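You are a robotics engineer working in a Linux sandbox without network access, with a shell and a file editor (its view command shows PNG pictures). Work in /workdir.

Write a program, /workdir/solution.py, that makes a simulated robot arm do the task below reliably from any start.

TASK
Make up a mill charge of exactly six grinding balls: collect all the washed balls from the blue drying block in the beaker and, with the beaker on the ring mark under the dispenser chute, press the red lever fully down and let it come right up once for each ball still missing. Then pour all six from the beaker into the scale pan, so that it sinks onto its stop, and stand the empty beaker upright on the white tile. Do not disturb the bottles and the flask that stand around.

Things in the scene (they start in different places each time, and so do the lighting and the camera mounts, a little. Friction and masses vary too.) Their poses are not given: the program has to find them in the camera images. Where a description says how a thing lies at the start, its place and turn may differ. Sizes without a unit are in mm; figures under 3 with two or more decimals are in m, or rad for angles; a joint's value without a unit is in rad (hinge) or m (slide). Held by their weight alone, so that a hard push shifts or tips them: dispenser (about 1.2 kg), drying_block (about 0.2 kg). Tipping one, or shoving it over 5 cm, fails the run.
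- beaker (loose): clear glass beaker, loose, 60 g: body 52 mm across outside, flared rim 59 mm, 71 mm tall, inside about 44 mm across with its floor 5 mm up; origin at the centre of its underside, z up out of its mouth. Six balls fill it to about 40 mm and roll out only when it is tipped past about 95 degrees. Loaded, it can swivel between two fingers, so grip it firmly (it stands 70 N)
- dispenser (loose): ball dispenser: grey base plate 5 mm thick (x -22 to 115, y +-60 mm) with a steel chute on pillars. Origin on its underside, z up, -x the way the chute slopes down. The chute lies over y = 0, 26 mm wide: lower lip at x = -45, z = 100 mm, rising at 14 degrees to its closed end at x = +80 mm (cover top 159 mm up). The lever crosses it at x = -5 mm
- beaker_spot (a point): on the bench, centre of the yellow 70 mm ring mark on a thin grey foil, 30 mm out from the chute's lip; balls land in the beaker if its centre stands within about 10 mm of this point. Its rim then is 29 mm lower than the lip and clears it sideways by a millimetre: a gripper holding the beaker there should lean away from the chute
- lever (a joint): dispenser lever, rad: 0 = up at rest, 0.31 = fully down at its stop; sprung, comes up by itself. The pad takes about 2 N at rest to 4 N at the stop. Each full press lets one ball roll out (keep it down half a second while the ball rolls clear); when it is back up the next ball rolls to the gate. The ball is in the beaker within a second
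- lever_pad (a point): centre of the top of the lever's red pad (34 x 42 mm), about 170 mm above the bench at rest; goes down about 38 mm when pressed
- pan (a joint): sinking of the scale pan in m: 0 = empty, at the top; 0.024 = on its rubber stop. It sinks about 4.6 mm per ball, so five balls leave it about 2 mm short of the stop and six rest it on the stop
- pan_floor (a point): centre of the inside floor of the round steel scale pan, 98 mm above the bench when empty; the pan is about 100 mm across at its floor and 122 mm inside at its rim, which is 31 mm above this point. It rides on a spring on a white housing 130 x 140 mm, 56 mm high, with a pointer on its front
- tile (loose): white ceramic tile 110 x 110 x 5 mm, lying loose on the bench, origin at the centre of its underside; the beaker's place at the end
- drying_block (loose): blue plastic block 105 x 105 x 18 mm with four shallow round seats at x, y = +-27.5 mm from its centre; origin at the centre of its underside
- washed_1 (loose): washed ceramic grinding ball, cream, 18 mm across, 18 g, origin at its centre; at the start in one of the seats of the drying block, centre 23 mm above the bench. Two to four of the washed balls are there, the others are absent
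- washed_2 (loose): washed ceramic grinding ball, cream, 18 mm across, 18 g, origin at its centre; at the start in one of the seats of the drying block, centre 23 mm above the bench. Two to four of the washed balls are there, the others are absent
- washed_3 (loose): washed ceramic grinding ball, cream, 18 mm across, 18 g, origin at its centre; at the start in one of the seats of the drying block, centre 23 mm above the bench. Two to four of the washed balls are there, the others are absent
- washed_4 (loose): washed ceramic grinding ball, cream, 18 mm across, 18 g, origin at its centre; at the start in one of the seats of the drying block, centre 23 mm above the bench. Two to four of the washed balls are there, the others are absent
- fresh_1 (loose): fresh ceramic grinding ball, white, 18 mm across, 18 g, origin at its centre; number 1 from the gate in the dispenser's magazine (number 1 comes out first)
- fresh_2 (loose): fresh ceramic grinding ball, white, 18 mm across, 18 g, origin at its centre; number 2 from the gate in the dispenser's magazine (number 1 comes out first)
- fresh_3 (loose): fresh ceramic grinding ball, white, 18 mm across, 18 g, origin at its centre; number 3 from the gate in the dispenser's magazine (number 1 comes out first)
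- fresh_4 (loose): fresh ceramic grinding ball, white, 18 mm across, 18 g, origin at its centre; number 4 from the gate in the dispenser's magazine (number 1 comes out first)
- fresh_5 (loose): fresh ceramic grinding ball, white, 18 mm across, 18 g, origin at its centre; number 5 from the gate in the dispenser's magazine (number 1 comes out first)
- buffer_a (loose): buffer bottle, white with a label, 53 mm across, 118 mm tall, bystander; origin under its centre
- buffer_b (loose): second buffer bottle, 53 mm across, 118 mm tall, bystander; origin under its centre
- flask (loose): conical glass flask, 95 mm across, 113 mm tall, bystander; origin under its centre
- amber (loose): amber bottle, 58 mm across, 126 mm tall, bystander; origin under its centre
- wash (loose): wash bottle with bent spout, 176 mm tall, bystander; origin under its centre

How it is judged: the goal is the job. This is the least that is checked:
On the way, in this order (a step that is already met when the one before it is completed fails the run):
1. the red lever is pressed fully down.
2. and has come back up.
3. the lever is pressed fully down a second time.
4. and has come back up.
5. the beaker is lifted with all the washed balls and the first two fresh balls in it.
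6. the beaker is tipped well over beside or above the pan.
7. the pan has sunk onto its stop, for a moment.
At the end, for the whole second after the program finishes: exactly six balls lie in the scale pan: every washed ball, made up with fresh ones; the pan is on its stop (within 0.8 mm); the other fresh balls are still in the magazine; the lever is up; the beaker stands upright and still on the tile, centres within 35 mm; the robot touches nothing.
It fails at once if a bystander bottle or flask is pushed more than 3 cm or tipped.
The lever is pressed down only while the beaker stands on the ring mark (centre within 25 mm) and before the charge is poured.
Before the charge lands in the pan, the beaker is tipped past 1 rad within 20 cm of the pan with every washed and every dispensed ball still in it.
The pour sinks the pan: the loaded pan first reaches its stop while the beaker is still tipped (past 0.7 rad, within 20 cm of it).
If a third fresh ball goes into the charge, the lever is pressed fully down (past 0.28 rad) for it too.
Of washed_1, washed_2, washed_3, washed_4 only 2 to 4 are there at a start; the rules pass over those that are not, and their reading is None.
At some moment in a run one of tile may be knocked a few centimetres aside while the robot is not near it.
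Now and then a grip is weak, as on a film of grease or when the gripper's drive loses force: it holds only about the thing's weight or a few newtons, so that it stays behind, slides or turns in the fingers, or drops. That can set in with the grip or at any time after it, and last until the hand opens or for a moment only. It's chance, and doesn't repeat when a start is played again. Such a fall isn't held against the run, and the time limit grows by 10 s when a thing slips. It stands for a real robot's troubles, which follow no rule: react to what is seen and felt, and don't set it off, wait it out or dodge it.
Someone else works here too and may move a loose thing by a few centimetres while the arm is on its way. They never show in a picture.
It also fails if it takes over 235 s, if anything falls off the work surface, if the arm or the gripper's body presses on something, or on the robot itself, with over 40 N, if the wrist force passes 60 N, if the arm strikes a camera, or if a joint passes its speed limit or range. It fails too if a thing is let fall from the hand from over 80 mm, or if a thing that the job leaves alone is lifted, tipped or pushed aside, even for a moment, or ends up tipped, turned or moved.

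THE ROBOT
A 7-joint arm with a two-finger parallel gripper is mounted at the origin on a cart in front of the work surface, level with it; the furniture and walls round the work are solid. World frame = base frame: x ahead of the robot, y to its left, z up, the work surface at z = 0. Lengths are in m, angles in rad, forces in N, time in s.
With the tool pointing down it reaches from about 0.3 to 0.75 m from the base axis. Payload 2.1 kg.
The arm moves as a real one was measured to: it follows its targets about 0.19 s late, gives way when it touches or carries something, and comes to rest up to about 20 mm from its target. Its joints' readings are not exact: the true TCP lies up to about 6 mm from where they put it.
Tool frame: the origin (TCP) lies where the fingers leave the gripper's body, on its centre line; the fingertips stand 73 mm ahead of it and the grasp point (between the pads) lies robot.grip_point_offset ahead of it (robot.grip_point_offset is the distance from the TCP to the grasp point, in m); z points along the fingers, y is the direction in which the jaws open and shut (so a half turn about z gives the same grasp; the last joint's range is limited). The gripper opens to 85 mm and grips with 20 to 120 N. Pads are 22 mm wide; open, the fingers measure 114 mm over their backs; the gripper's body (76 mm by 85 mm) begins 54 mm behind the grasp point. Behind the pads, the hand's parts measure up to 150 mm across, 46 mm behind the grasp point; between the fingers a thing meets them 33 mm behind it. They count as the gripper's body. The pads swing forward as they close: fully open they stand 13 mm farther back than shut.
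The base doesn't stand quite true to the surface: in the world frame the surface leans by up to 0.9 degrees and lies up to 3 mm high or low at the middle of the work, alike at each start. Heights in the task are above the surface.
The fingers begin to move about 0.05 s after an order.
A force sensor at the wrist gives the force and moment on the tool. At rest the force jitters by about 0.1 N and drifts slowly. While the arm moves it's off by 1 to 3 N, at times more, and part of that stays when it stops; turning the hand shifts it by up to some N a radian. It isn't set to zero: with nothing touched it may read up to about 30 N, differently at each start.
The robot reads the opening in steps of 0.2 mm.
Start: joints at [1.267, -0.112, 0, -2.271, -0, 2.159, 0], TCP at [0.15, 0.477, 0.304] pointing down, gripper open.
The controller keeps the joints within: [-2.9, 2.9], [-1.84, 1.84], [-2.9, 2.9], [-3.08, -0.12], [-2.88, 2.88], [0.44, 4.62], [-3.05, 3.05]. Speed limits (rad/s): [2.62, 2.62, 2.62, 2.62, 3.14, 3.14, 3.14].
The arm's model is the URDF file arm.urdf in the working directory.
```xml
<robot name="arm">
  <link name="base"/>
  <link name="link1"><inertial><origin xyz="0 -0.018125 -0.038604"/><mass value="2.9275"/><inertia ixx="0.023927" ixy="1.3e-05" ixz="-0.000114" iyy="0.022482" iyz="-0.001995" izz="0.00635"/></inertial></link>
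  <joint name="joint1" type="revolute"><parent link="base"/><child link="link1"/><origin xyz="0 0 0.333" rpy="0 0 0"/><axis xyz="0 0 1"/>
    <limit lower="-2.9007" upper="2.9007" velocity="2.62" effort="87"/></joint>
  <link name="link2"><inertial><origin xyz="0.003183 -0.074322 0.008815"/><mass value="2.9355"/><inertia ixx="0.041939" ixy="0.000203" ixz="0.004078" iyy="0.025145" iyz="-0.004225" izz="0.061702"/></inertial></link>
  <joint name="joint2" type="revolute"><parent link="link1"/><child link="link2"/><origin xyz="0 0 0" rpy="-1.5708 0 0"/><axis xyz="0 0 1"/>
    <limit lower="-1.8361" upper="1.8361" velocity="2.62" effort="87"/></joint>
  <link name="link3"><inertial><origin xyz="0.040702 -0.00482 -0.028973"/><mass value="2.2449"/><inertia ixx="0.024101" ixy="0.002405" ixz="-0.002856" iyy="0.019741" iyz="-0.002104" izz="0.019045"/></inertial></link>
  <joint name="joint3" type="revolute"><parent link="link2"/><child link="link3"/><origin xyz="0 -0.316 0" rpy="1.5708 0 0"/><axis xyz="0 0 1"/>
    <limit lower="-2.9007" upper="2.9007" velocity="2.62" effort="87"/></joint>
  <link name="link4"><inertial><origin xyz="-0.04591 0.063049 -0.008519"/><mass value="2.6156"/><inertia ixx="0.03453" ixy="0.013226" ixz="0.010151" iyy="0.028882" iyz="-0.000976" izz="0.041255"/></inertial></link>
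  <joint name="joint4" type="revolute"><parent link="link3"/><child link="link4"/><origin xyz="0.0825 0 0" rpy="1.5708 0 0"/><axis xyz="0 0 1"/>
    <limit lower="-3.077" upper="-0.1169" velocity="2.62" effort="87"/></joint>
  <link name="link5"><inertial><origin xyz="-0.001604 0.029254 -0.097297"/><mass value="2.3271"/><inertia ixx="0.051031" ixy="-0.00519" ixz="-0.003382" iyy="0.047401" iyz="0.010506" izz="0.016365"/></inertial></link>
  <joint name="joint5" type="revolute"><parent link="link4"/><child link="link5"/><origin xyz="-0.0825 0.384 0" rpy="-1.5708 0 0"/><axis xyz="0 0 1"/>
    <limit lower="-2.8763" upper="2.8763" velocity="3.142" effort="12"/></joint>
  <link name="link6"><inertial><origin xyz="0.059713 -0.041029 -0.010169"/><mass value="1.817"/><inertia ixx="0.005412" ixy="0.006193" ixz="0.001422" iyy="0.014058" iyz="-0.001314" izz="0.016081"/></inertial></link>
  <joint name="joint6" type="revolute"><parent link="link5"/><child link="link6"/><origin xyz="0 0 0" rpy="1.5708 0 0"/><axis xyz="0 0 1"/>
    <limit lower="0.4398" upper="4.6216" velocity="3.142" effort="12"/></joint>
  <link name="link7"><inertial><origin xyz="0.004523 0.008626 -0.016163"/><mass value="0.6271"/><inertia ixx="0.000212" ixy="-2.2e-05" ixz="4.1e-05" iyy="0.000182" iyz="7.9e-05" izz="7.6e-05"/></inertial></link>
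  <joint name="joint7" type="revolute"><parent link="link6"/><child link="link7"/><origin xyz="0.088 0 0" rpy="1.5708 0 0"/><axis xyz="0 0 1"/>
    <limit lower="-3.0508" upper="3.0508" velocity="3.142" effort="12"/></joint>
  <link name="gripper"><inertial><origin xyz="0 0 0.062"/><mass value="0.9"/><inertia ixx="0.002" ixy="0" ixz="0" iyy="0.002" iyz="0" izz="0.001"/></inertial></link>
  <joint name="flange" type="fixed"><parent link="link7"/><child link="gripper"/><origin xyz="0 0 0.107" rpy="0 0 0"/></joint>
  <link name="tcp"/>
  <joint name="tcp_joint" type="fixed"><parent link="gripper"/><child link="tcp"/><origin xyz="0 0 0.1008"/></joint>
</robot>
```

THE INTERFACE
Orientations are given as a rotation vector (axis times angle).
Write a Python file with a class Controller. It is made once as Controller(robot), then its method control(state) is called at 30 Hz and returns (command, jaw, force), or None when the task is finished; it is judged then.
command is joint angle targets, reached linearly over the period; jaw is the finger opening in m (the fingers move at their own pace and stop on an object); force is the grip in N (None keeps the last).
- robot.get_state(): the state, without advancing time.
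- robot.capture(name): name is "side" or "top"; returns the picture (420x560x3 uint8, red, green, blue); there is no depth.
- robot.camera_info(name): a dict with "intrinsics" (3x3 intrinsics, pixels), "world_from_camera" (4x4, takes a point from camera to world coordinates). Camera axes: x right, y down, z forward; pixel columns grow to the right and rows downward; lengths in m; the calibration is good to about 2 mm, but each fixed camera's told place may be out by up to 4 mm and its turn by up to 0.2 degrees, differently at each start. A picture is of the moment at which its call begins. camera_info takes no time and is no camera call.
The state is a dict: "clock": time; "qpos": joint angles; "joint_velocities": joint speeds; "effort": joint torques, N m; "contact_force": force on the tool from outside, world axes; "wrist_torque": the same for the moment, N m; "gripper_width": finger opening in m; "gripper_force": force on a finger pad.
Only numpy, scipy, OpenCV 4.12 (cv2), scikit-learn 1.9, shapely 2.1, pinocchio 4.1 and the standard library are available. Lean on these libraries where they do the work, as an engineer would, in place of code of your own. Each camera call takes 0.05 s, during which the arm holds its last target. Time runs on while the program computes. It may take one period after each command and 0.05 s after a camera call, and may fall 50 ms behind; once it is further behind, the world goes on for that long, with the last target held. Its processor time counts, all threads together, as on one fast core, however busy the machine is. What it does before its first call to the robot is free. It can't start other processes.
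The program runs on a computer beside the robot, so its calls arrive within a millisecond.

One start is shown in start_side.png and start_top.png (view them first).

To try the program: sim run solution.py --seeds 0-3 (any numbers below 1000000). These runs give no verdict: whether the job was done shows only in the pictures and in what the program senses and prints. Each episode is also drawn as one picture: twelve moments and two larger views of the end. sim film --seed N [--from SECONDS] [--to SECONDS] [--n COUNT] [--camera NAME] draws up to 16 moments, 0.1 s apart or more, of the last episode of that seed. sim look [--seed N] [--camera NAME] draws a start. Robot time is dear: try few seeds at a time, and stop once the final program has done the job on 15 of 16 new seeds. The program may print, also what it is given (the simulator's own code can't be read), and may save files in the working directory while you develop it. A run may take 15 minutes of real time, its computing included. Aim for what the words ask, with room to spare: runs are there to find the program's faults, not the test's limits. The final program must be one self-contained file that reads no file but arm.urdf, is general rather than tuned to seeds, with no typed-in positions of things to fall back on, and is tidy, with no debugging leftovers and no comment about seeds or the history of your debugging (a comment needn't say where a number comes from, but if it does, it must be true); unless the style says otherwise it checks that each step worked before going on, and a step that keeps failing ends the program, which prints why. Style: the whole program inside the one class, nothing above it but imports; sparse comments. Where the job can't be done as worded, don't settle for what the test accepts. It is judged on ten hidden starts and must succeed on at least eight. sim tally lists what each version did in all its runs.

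View /workdir/start_side.png

View /workdir/start_top.png

```bash
cd /workdir; ls -la; sim --help; nproc; python -V
```

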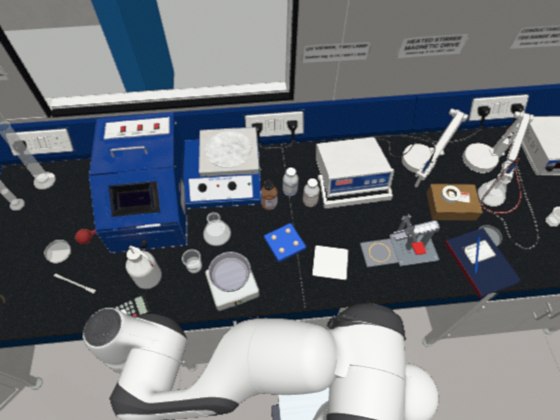

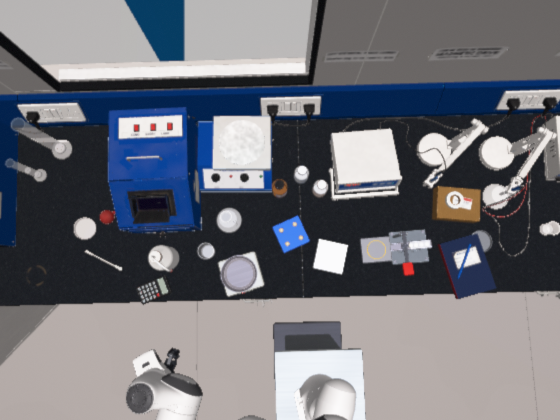

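```text
total 608
drwxr-xr-x  3 agent agent   4096 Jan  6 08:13 .
drwxr-xr-x 23 root  root    4096 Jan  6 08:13 ..
-rw-r--r--  1 agent agent   3548 Jan  1  1970 arm.urdf
drwxr-xr-x  2 agent agent   4096 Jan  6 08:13 pics
-rw-r--r--  1 agent agent 320050 Jan  1  1970 start_side.png
-rw-r--r--  1 agent agent 279744 Jan  1  1970 start_top.png
usage: sim [-h] {run,look,film,tally} ...

positional arguments:
  {run,look,film,tally}

options:
  -h, --help            show this help message and exit
4
Python 3.13.15
```

```bash
cd /workdir; for c in run look film tally; do sim $c --help; done; ls pics; cat > probe.py <<'E'
import numpy as np, cv2, pickle, time
class Controller:
    def __init__(s, robot):
        s.r=robot
        print(dir(robot)); print(robot.grip_point_offset)
        d={}
        for n in ('top','side'):
            d[n]=robot.camera_info(n); print(d[n])
            d[n+'_im']=[robot.capture(n) for i in range(4)]
        print(robot.get_state())
        import os
        os.makedirs('dat',exist_ok=True)
        pickle.dump(d,open('dat/%d.pkl'%time.time_ns(),'wb'))
    def control(s,st): return None
E
sim run probe.py --seeds 0; ls dat pics
```

```bash
cd /workdir; python -c "
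import cv2,numpy as np
a=cv2.imread('start_top.png')[150:320,130:470];b=cv2.imread('start_side.png')[150:320,130:470]
cv2.imwrite('z.png',cv2.resize(np.vstack([a,b]),None,fx=4,fy=4,interpolation=cv2.INTER_CUBIC))"
```

View /workdir/z.png

```text
usage: sim run [-h] [--seeds SEEDS] [--film] program

positional arguments:
  program

options:
  -h, --help     show this help message and exit
  --seeds SEEDS
  --film
usage: sim look [-h] [--seed SEED] [--camera CAMERA]

options:
  -h, --help       show this help message and exit
  --seed SEED
  --camera CAMERA
usage: sim film [-h] [--seed SEED] [--from START] [--to STOP] [--n N]
                [--camera CAMERA]

options:
  -h, --help       show this help message and exit
  --seed SEED
  --from START
  --to STOP
  --n N
  --camera CAMERA
usage: sim tally [-h] [program]

positional arguments:
  program

options:
  -h, --help  show this help message and exit
seed 0: ran (1.7 s)
  peaks (forces smoothed over 0.04 s; joint_speed as a share of its limit): {'wrist_N': 0.03, 'joint_speed': 0.0}
  printed:
    ['PlanningError', '__class__', '__delattr__', '__dict__', '__dir__', '__doc__', '__eq__', '__format__', '__ge__', '__getattribute__', '__getstate__', '__gt__', '__hash__', '__init__', '__init_subclass__', '__le__', '__lt__', '__module__', '__ne__', '__new__', '__reduce__', '__reduce_ex__', '__repr__', '__setattr__', '__sizeof__', '__str__', '__subclasshook__', '__weakref__', 'camera_info', 'capture', 'get_state', 'grip_point_offset']
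    0.0539
    {'intrinsics': array([[452.87686762,   0.        , 280.3984516 ],
           [  0.        , 452.87686762, 209.76541116],
           [  0.        ,   0.        ,   1.        ]]), 'world_from_camera': array([[ 4.07052441e-03, -9.92904607e-01,  1.18843896e-01,
             4.63097878e-01],
           [-9.99990524e-01, -3.85823089e-03,  2.01634772e-03,
             1.24633459e-01],
           [-1.54351375e-03, -1.18850978e-01, -9.92910904e-01,
             1.68070578e+00],
           [ 0.00000000e+00,  0.00000000e+00,  0.00000000e+00,
             1.00000000e+00]])}
    {'intrinsics': array([[433.18000496,   0.        , 272.71274516],
           [  0.        , 433.18000496, 208.52921154],
           [  0.        ,   0.        ,   1.        ]]), 'world_from_camera': array([[-0.16171143, -0.83737506,  0.5221613 , -0.10658446],
           [-0.9867459 ,  0.1444387 , -0.07395937,  0.20279066],
           [-0.01348857, -0.5272006 , -0.8496338 ,  1.3214117 ],
           [ 0.        ,  0.        ,  0.        ,  1.        ]])}
    {'clock': 0.4, 'qpos': array([ 1.26701401e+00, -1.06678355e-01,  1.57391646e-05, -2.27056941e+00,
            2.08233725e-05,  2.15935350e+00, -5.69202954e-05]), 'joint_velocities': array([ 0.0003351 , -0.0001989 ,  0.00095245, -0.00139389, -0.00019942,
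           -0.00049173, -0.00256624]), 'effort': array([ -0.18990396, -27.71389278,  -0.29808968,  23.23933938,
             0.6632213 ,   2.54183248,  -0.03937506]), 'contact_force': array([  9.52190793,  18.70587781, -31.26639278]), 'wrist_torque': array([ 0.45406903, -0.59240868, -0.21999988]), 'gripper_force': 0.0, 'gripper_width': 0.08532}
1 run
dat:
1799223304835145280.pkl

pics:
```

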